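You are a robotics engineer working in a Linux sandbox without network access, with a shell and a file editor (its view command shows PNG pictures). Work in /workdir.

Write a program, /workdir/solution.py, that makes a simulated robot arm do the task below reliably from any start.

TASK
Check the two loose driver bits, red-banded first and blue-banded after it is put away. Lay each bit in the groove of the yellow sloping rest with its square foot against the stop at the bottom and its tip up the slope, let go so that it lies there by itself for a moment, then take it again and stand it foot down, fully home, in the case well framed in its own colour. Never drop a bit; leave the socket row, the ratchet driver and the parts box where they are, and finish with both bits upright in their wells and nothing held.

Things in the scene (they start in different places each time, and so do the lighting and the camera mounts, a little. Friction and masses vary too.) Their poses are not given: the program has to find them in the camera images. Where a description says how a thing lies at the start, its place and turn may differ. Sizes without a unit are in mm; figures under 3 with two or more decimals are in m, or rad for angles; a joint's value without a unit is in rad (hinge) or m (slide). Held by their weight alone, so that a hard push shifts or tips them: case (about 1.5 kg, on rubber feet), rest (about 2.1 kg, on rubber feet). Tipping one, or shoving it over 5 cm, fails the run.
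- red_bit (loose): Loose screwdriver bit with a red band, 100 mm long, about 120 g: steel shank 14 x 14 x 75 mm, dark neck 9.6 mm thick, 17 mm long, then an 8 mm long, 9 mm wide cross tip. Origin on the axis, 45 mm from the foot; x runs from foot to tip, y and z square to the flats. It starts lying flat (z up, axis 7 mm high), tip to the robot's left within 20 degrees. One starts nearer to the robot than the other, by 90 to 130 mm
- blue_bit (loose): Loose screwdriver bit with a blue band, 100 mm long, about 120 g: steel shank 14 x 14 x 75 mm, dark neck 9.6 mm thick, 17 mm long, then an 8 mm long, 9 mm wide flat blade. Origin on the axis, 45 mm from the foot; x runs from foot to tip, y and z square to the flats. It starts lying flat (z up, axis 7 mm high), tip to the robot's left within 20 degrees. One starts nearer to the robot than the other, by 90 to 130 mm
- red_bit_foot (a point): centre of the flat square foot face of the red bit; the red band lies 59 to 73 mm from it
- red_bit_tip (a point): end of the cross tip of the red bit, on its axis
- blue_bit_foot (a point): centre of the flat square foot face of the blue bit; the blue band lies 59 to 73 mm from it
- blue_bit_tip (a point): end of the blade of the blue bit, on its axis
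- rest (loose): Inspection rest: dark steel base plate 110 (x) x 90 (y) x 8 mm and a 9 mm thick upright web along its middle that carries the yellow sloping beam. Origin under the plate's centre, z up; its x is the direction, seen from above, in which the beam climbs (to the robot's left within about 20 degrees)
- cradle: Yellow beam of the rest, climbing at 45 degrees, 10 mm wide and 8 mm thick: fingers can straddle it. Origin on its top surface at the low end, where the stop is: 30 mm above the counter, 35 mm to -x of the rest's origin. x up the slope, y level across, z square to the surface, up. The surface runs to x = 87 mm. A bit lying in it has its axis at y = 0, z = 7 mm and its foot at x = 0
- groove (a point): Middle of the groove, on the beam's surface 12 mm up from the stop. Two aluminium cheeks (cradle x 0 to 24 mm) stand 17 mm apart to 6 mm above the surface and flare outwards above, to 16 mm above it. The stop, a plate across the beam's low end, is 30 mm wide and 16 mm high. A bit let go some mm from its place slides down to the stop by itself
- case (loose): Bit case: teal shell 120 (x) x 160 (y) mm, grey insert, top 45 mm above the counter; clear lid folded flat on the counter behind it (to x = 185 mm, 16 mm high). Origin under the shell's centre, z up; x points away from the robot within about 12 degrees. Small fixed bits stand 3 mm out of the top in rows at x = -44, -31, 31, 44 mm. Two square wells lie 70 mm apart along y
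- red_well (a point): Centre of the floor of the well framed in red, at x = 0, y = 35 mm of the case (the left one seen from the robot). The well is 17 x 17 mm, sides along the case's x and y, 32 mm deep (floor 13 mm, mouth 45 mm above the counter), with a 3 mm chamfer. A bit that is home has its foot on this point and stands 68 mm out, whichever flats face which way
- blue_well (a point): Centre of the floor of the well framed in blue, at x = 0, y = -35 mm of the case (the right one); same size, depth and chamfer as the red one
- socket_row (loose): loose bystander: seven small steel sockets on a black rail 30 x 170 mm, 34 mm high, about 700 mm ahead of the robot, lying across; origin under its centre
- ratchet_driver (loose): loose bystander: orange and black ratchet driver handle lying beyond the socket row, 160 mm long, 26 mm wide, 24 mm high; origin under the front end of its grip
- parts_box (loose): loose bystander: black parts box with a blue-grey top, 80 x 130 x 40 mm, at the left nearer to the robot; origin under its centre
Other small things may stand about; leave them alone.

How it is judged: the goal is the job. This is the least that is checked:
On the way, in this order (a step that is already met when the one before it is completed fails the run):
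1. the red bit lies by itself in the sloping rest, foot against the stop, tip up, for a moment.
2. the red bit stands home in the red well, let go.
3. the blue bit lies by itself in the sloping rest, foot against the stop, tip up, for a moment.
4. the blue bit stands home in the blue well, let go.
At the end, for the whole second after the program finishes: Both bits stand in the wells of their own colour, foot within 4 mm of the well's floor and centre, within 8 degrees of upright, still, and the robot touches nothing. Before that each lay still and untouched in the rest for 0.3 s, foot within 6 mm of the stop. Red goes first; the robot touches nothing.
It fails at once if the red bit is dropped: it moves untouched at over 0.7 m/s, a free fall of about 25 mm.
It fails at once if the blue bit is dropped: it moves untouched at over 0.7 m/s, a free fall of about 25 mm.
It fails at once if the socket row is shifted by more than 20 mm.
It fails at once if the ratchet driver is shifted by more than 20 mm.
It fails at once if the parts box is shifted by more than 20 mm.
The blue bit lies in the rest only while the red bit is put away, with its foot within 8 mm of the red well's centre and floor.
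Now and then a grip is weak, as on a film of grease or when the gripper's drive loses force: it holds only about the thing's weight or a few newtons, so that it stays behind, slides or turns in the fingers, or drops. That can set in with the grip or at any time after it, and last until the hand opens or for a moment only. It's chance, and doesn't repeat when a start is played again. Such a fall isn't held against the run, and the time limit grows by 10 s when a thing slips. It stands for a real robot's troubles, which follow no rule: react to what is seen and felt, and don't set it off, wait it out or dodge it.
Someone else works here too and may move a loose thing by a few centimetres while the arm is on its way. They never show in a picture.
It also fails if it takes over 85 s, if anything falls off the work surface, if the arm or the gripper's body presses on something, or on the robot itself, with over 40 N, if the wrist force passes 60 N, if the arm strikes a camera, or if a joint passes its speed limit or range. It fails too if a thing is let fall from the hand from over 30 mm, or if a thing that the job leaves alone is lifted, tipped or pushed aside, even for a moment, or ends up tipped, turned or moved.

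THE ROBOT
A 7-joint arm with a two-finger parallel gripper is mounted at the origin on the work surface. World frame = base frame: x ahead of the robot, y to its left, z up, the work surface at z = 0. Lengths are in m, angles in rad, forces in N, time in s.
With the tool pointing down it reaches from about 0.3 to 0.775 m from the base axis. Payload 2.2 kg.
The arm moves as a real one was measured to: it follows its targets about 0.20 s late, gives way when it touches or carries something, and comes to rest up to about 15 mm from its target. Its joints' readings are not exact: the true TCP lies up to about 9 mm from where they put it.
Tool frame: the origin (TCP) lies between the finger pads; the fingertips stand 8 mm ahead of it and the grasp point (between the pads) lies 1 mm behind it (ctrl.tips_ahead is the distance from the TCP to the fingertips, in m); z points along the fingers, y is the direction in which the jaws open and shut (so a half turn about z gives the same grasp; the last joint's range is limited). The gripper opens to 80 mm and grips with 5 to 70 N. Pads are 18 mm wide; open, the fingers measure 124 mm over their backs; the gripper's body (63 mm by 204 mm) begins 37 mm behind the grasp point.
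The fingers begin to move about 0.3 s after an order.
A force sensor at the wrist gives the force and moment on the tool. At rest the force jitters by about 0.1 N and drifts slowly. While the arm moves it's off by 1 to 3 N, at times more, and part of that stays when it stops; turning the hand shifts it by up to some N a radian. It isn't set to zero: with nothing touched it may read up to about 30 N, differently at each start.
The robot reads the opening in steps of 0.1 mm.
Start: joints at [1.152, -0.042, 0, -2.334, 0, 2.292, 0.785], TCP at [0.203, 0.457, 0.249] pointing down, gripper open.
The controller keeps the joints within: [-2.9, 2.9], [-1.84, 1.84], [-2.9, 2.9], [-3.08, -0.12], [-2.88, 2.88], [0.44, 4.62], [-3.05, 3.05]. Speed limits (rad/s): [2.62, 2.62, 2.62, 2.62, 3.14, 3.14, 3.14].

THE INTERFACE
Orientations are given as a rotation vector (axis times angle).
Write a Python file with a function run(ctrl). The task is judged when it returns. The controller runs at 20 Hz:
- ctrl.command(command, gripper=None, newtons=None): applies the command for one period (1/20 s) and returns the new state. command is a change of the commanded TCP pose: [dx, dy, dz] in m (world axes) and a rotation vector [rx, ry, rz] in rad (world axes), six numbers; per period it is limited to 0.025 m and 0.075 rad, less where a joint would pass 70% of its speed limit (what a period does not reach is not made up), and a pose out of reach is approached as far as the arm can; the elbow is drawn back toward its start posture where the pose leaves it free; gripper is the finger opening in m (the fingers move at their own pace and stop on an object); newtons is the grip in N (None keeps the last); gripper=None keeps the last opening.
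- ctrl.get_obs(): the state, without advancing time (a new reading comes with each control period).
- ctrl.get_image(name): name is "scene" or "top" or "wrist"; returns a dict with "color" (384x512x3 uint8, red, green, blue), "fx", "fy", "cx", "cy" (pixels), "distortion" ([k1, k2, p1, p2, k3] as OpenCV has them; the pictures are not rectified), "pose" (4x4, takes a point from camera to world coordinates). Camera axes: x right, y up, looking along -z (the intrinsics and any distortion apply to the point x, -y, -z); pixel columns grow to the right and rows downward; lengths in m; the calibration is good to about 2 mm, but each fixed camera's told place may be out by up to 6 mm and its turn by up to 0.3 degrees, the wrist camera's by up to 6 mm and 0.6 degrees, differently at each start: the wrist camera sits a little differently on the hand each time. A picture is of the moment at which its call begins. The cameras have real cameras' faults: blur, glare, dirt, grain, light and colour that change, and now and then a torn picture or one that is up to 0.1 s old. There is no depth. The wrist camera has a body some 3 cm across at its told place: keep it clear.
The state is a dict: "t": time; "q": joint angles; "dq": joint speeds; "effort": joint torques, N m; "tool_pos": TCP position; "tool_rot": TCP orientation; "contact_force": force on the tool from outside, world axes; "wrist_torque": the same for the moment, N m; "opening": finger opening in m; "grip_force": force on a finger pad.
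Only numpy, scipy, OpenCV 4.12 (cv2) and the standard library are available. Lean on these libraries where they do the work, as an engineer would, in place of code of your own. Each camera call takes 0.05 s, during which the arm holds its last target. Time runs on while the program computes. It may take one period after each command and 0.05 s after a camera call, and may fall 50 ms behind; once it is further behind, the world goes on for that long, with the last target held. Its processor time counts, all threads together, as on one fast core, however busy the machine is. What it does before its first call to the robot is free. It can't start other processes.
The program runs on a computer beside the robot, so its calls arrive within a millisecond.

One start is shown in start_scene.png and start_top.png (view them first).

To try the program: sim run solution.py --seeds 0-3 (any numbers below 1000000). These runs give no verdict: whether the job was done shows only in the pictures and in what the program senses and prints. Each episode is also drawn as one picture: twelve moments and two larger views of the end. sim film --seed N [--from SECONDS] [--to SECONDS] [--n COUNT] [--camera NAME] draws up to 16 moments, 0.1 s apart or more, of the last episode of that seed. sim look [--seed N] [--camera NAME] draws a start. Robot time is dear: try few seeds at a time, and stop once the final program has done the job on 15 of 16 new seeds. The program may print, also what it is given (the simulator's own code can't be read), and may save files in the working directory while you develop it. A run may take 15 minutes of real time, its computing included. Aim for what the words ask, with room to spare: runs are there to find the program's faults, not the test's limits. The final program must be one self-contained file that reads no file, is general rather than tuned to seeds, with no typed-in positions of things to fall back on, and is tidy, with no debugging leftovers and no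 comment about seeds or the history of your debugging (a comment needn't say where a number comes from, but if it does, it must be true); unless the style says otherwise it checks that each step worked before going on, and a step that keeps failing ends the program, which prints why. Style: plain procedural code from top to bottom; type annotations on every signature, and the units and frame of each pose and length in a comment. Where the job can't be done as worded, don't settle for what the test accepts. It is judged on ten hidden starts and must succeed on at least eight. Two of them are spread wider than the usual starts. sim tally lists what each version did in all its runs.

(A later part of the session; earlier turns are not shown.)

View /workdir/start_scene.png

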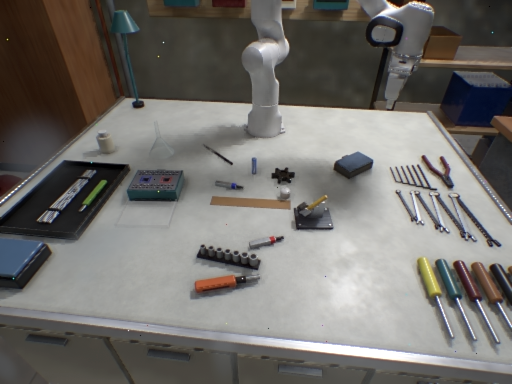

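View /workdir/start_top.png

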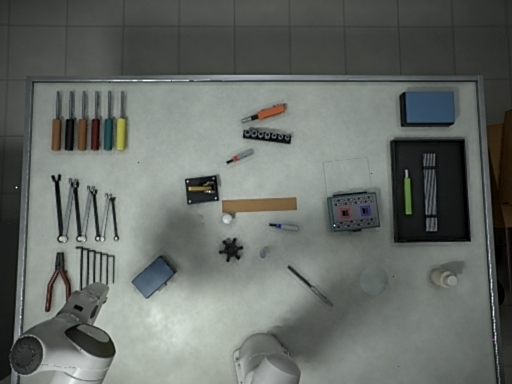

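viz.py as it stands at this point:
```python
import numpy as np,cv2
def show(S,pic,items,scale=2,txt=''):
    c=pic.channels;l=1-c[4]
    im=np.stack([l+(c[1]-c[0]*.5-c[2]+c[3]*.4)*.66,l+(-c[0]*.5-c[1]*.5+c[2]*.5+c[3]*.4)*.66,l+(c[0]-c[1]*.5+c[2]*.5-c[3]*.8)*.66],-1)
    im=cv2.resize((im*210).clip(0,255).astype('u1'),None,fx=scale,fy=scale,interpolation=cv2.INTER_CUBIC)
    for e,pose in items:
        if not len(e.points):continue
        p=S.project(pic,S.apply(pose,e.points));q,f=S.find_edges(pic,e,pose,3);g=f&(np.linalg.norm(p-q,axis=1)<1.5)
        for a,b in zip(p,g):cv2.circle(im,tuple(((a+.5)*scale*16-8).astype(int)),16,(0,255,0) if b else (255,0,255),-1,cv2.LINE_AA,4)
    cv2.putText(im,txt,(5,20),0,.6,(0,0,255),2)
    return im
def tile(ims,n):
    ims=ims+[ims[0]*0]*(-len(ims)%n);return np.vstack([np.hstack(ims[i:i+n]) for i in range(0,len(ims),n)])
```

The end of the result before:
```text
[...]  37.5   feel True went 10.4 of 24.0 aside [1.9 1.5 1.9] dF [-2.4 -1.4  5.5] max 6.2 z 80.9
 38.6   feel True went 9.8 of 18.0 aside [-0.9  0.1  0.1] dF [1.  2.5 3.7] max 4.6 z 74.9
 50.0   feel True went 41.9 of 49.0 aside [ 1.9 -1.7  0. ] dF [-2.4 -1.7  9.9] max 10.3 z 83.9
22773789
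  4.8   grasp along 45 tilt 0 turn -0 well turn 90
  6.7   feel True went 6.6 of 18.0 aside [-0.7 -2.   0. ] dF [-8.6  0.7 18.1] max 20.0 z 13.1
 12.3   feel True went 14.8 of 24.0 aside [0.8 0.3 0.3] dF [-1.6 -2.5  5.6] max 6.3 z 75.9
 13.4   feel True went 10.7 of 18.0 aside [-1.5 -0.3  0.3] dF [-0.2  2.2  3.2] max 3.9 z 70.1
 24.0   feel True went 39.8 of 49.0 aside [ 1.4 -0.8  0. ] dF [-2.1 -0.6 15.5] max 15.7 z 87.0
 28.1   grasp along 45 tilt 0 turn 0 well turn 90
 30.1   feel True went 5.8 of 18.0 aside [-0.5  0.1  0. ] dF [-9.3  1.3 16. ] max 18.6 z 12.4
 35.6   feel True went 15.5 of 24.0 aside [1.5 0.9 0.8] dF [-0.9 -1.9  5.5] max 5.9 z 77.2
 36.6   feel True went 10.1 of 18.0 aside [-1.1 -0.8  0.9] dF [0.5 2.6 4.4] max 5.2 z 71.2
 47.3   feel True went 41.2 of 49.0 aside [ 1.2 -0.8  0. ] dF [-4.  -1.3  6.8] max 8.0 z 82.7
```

```bash
cd /workdir && md5sum solution.py && sim run solution.py --seeds 1000-1007 | cut -c1-260
```

```text
5bca9e06bffbf81079e3f048012a4952  solution.py
seed 1000: ran (52.89 s, 1.04 s of it while the program computed)
  peaks (forces smoothed over 0.04 s; joint_speed as a share of its limit): {'wrist_N': 10.4, 'joint_speed': 0.63}; upsets: ['red_bit was moved 30 mm at 1.2 s']
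  printed:
    Both bits have been checked and stand in their wells.
seed 1001: ran (52.74 s, 1.59 s of it while the program computed)
  peaks (forces smoothed over 0.04 s; joint_speed as a share of its limit): {'wrist_N': 9.13, 'joint_speed': 0.57}; upsets: ['red_bit was moved 31 mm at 2.0 s']
  printed:
    Both bits have been checked and stand in their wells.
seed 1002: ran (53.68 s, 1.27 s of it while the program computed)
  peaks (forces smoothed over 0.04 s; joint_speed as a share of its limit): {'wrist_N': 13.78, 'joint_speed': 0.62}
  printed:
    Both bits have been checked and stand in their wells.
seed 1003: ran (59.93 s, 1.53 s of it while the program computed)
  peaks (forces smoothed over 0.04 s; joint_speed as a share of its limit): {'wrist_N': 9.73, 'joint_speed': 0.52}; upsets: ['red_bit was moved 34 mm at 1.5 s']
  printed:
    blue bit: the way to the rest was cut short
    Both bits have been checked and stand in their wells.
seed 1004: ran (49.88 s, 1.73 s of it while the program computed)
  peaks (forces smoothed over 0.04 s; joint_speed as a share of its limit): {'wrist_N': 11.05, 'joint_speed': 0.49}; upsets: ['red_bit was moved 32 mm at 2.1 s']
  printed:
    Both bits have been checked and stand in their wells.
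seed 1005: ran (51.01 s, 1.56 s of it while the program computed)
  peaks (forces smoothed over 0.04 s; joint_speed as a share of its limit): {'wrist_N': 10.47, 'joint_speed': 0.52}
  printed:
    Both bits have been checked and stand in their wells.
seed 1006: ran (55.75 s, 1.6 s of it while the program computed)
  peaks (forces smoothed over 0.04 s; joint_speed as a share of its limit): {'wrist_N': 11.83, 'joint_speed': 0.66}; upsets: ['red_bit was moved 27 mm at 1.6 s']
  printed:
    Both bits have been checked and stand in their wells.
seed 1007: ran (50.46 s, 0.96 s of it while the program computed)
  peaks (forces smoothed over 0.04 s; joint_speed as a share of its limit): {'wrist_N': 9.65, 'joint_speed': 0.51}; upsets: ['red_bit was moved 19 mm at 1.4 s']
  printed:
    Both bits have been checked and stand in their wells.
seed 1000 drawn, picture: /workdir/pics/film_107_1000.png
seed 1001 drawn, picture: /workdir/pics/film_107_1001.png
seed 1002 drawn, picture: /workdir/pics/film_107_1002.png
seed 1003 drawn, picture: /workdir/pics/film_107_1003.png
seed 1004 drawn, picture: /workdir/pics/film_107_1004.png
seed 1005 drawn, picture: /workdir/pics/film_107_1005.png
seed 1006 drawn, picture: /workdir/pics/film_107_1006.png
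seed 1007 drawn, picture: /workdir/pics/film_107_1007.png
8 run
```

```bash
cd /workdir && cat > ends.py <<'E'
import sys,cv2,glob
from viz import tile
ims=[]
for s in sys.argv[1:]:
    f=sorted(glob.glob(f'pics/film_*_{s}.png'))[-1];im=cv2.imread(f)[675:].copy();im=cv2.resize(im,None,fx=.8,fy=.8,interpolation=cv2.INTER_AREA);cv2.putText(im,s,(5,50),0,.8,(0,0,255),2);ims.append(im)
cv2.imwrite('d/m.png',tile(ims,2))
E
python3 ends.py 1000 1001 1002 1003 1004 1005 1006 1007
```

View /workdir/d/m.png

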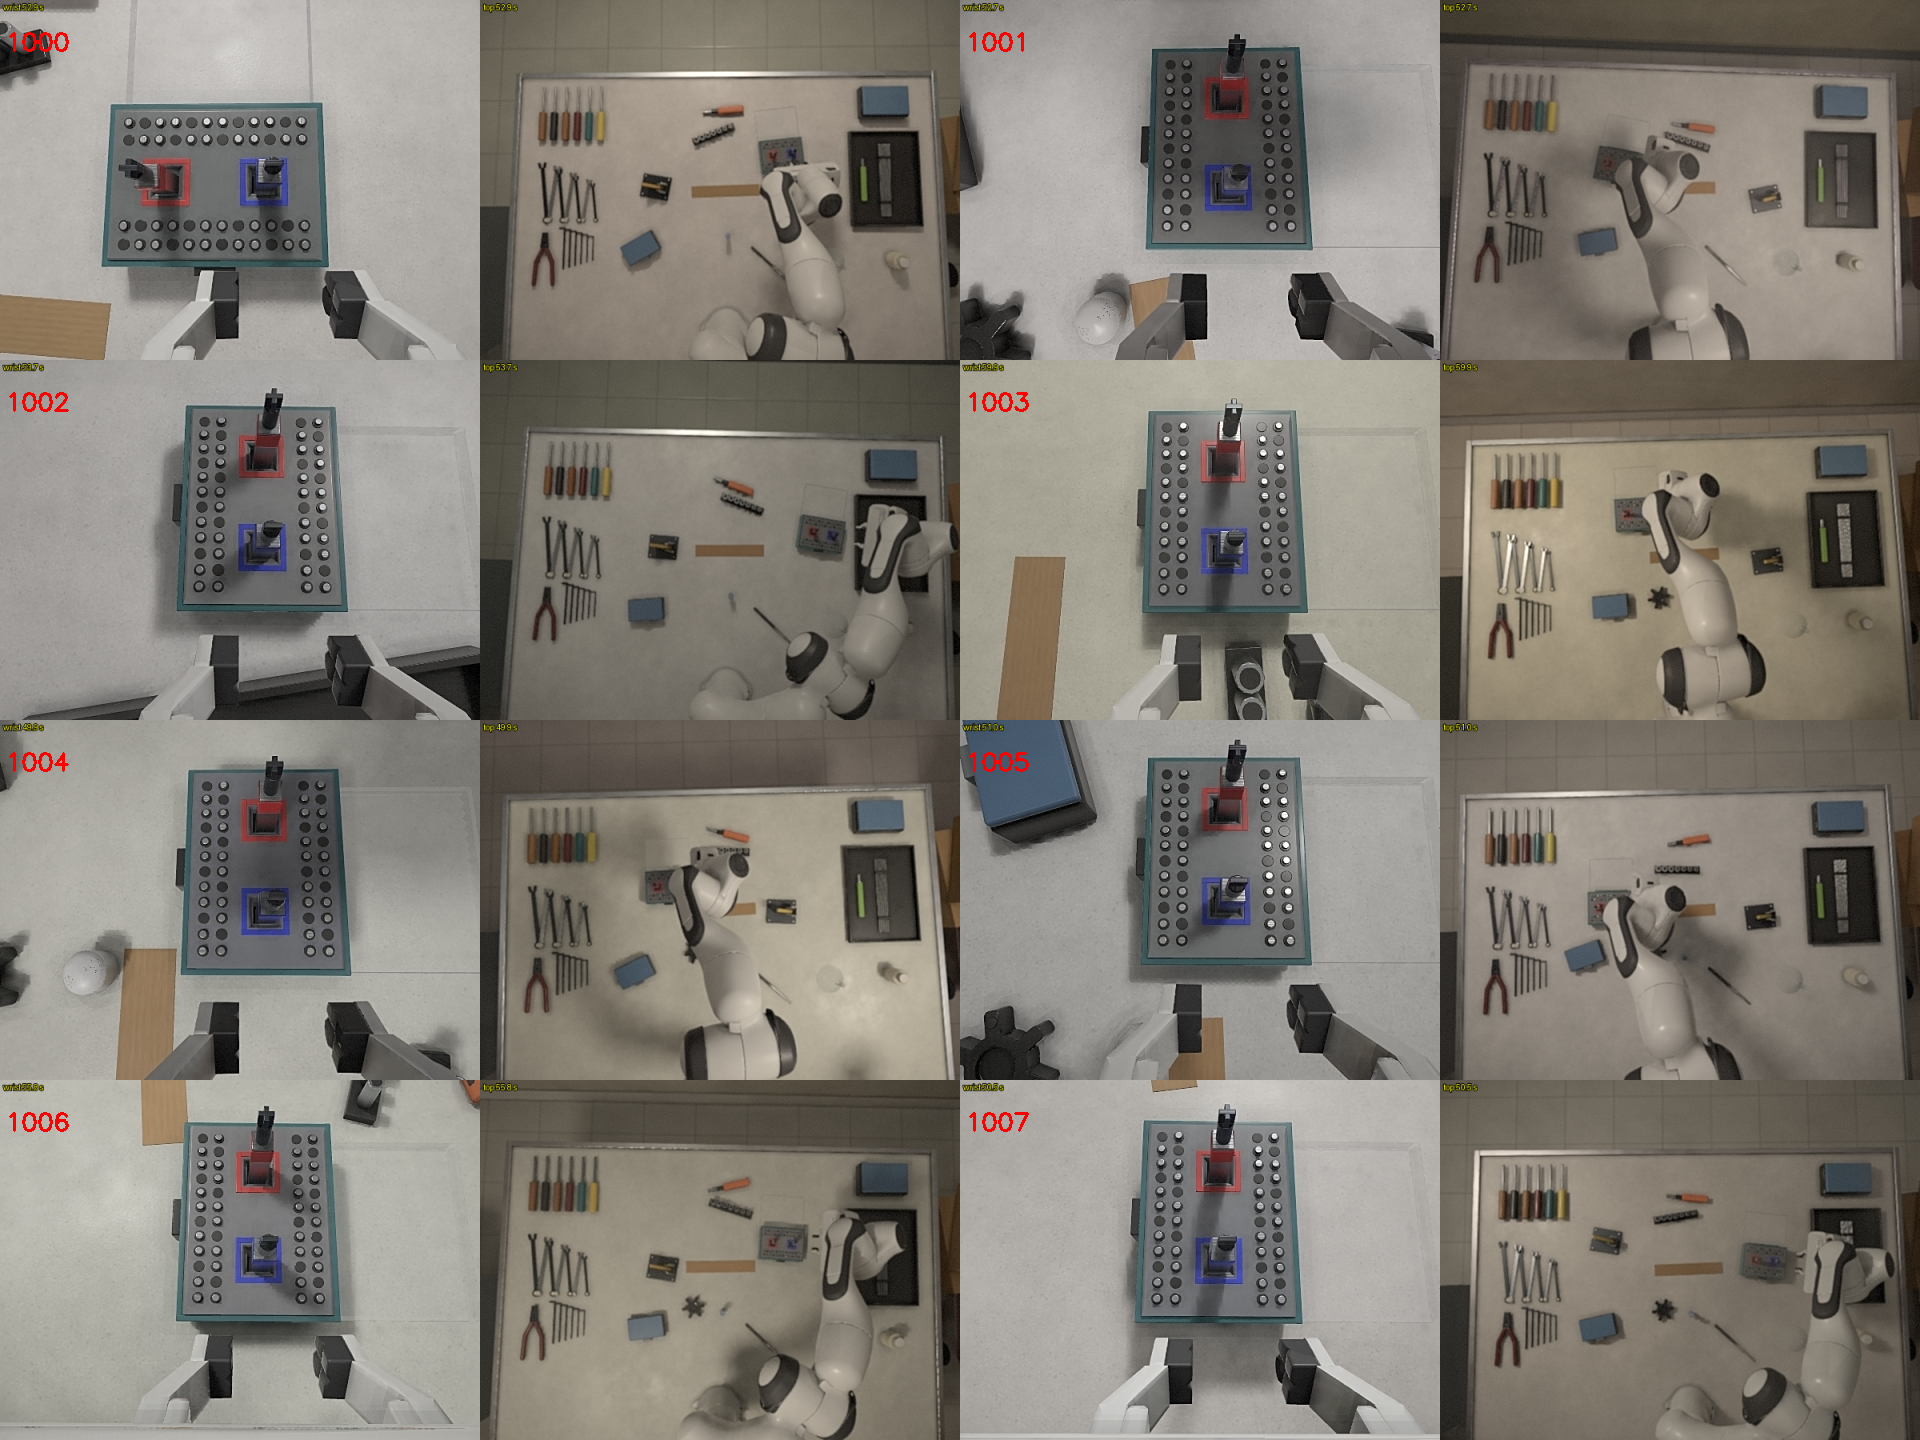

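```bash
cd /workdir && sim run solution.py --seeds 1008-1015 | grep -v drawn | cut -c1-260; python3 ends.py 1008 1009 1010 1011 1012 1013 1014 1015; sim tally | tail -12
```

View /workdir/d/m.png

```text
seed 1008: ran (49.86 s, 1.51 s of it while the program computed)
  peaks (forces smoothed over 0.04 s; joint_speed as a share of its limit): {'wrist_N': 9.76, 'joint_speed': 0.5}; upsets: ['red_bit was moved 19 mm at 2.0 s']
  printed:
    Both bits have been checked and stand in their wells.
seed 1009: ran (51.63 s, 1.38 s of it while the program computed)
  peaks (forces smoothed over 0.04 s; joint_speed as a share of its limit): {'wrist_N': 8.97, 'joint_speed': 0.47}; upsets: ['red_bit was moved 32 mm at 2.1 s']
  printed:
    Both bits have been checked and stand in their wells.
seed 1010: ran (49.18 s, 1.08 s of it while the program computed)
  peaks (forces smoothed over 0.04 s; joint_speed as a share of its limit): {'wrist_N': 8.18, 'joint_speed': 0.43}
  printed:
    Both bits have been checked and stand in their wells.
seed 1011: ran (54.09 s, 1.69 s of it while the program computed)
  peaks (forces smoothed over 0.04 s; joint_speed as a share of its limit): {'wrist_N': 10.28, 'joint_speed': 0.63}; upsets: ['red_bit was moved 32 mm at 2.1 s']
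  printed:
    Both bits have been checked and stand in their wells.
seed 1012: ran (52.33 s, 1.08 s of it while the program computed)
  peaks (forces smoothed over 0.04 s; joint_speed as a share of its limit): {'wrist_N': 9.43, 'joint_speed': 0.58}
  printed:
    Both bits have been checked and stand in their wells.
seed 1013: ran (52.95 s, 2.1 s of it while the program computed)
  peaks (forces smoothed over 0.04 s; joint_speed as a share of its limit): {'wrist_N': 10.6, 'joint_speed': 0.49}; upsets: ['red_bit was moved 30 mm at 1.7 s']
  printed:
    Both bits have been checked and stand in their wells.
seed 1014: ran (52.5 s, 0.9 s of it while the program computed)
  peaks (forces smoothed over 0.04 s; joint_speed as a share of its limit): {'wrist_N': 9.8, 'joint_speed': 0.46}
  printed:
    Both bits have been checked and stand in their wells.
seed 1015: ran (65.37 s, 1.42 s of it while the program computed)
  peaks (forces smoothed over 0.04 s; joint_speed as a share of its limit): {'wrist_N': 9.34, 'joint_speed': 0.63}; upsets: ['red_bit was moved 29 mm at 1.6 s']
  printed:
    red bit: the way to the case was cut short
    blue bit: the way to the case was cut short
    Both bits have been checked and stand in their wells.
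8 run
version 10, dev.py: 4 runs, on seeds 6-9; peak wrist force 41 N, highest fall 0 mm, largest shift of a thing to be left alone 0 mm
version 11, dev.py: 4 runs, on seeds 10-13; peak wrist force 16 N, highest fall 0 mm, largest shift of a thing to be left alone 0 mm
version 12, inj1.py: 1 runs, on seeds 12; peak wrist force 24 N, highest fall 93 mm, largest shift of a thing to be left alone 5 mm
version 13, inj2.py: 1 runs, on seeds 12; peak wrist force 16 N, highest fall 0 mm, largest shift of a thing to be left alone 0 mm
version 14, dev.py: 3 runs, on seeds 24-25,34; peak wrist force 24 N, highest fall 0 mm, largest shift of a thing to be left alone 2 mm
version 15, probe4.py: 20 runs, on seeds 15-34; peak wrist force 0 N, highest fall 0 mm, largest shift of a thing to be left alone 0 mm
version 16, dev.py: 3 runs, on seeds 24,26,34; peak wrist force 13 N, highest fall 0 mm, largest shift of a thing to be left alone 0 mm
version 17, probe5.py: 40 runs, on seeds 100-139; peak wrist force 0 N, highest fall 0 mm, largest shift of a thing to be left alone 0 mm
version 18, dev.py: 4 runs, on seeds 26,102-103,110; peak wrist force 13 N, highest fall 0 mm, largest shift of a thing to be left alone 0 mm
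version 19, inj3.py: 1 runs, on seeds 109; peak wrist force 12 N, highest fall 0 mm, largest shift of a thing to be left alone 0 mm
version 20, dev.py: 4 runs, on seeds 104-105,108,111; peak wrist force 12 N, highest fall 0 mm, largest shift of a thing to be left alone 0 mm
version 21, solution.py as it stands: 16 runs, on seeds 1000-1015; peak wrist force 14 N, highest fall 0 mm, largest shift of a thing to be left alone 0 mm
```

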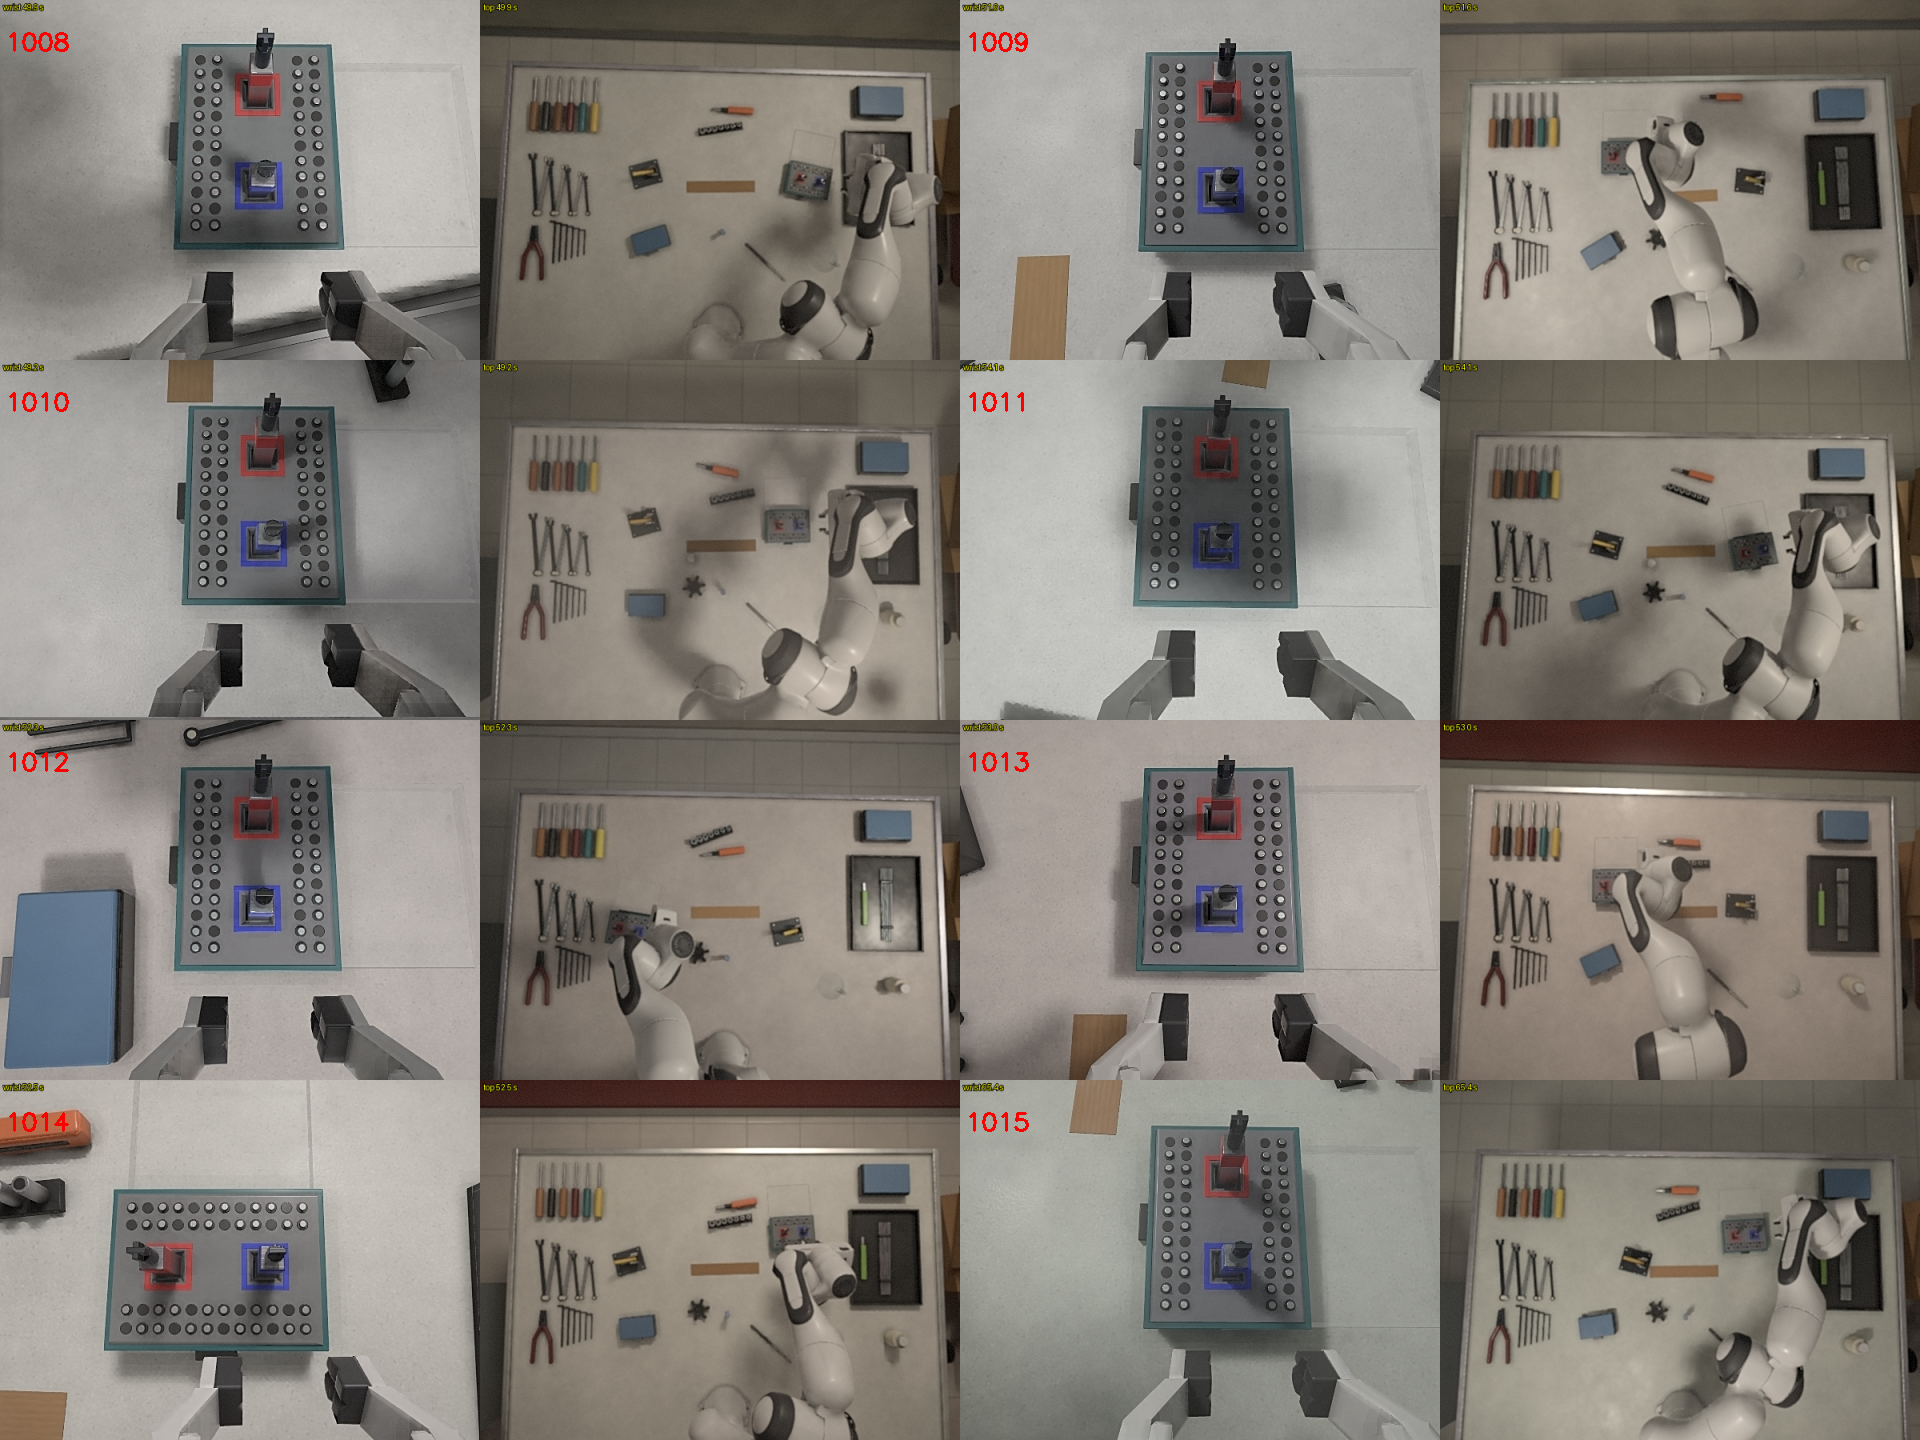

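```bash
cd /workdir && sim film --seed 1015 --from 12 --to 58 --n 16 --camera wrist; sim film --seed 1003 --from 28 --to 43 --n 16 --camera wrist; python3 - <<'E'
import cv2,glob,os,numpy as np
f=sorted(glob.glob('/workdir/pics/part_*'),key=os.path.getmtime)[-2:];cv2.imwrite('/workdir/d/m.png',np.vstack([cv2.imread(x) for x in f]))
E
md5sum solution.py
```

View /workdir/d/m.png

```text
picture: /workdir/pics/part_6_1015.png
picture: /workdir/pics/part_7_1003.png
5bca9e06bffbf81079e3f048012a4952  solution.py
```

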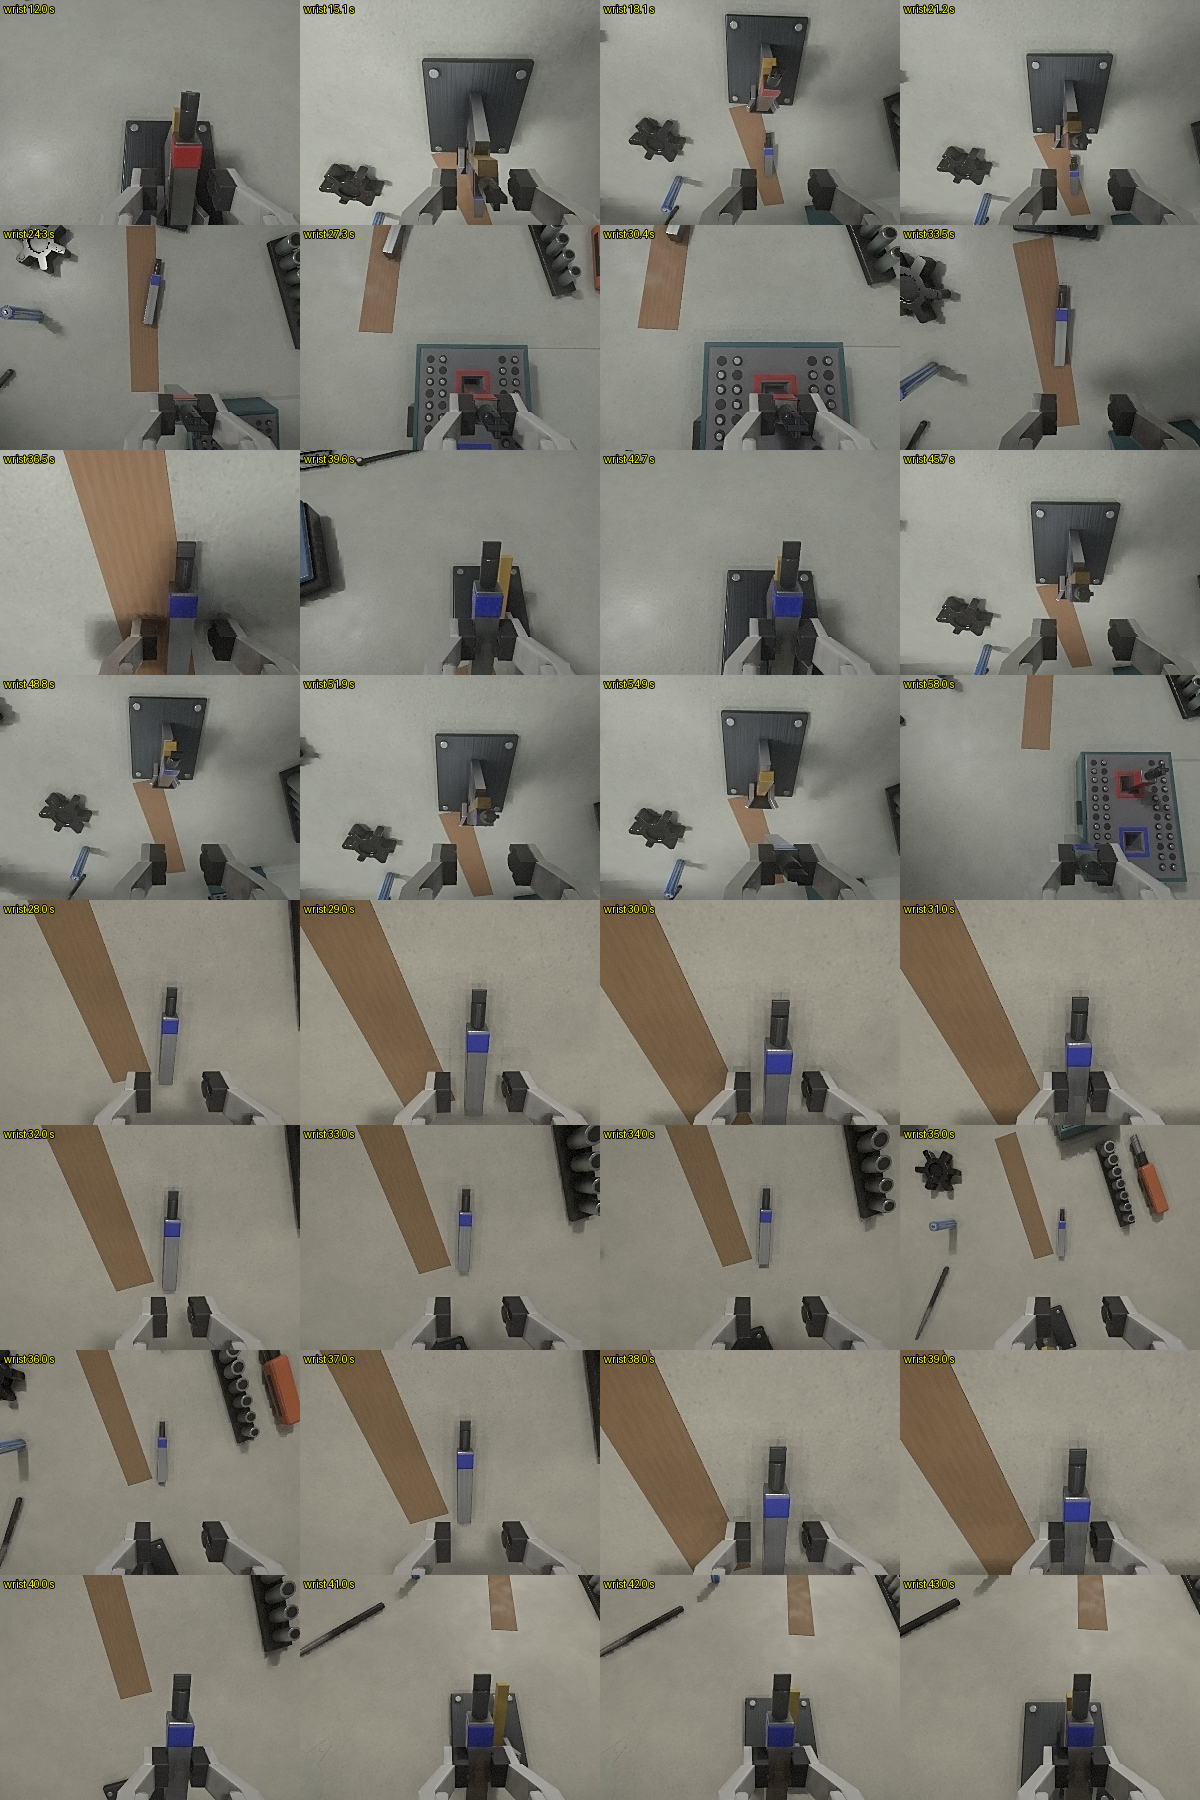

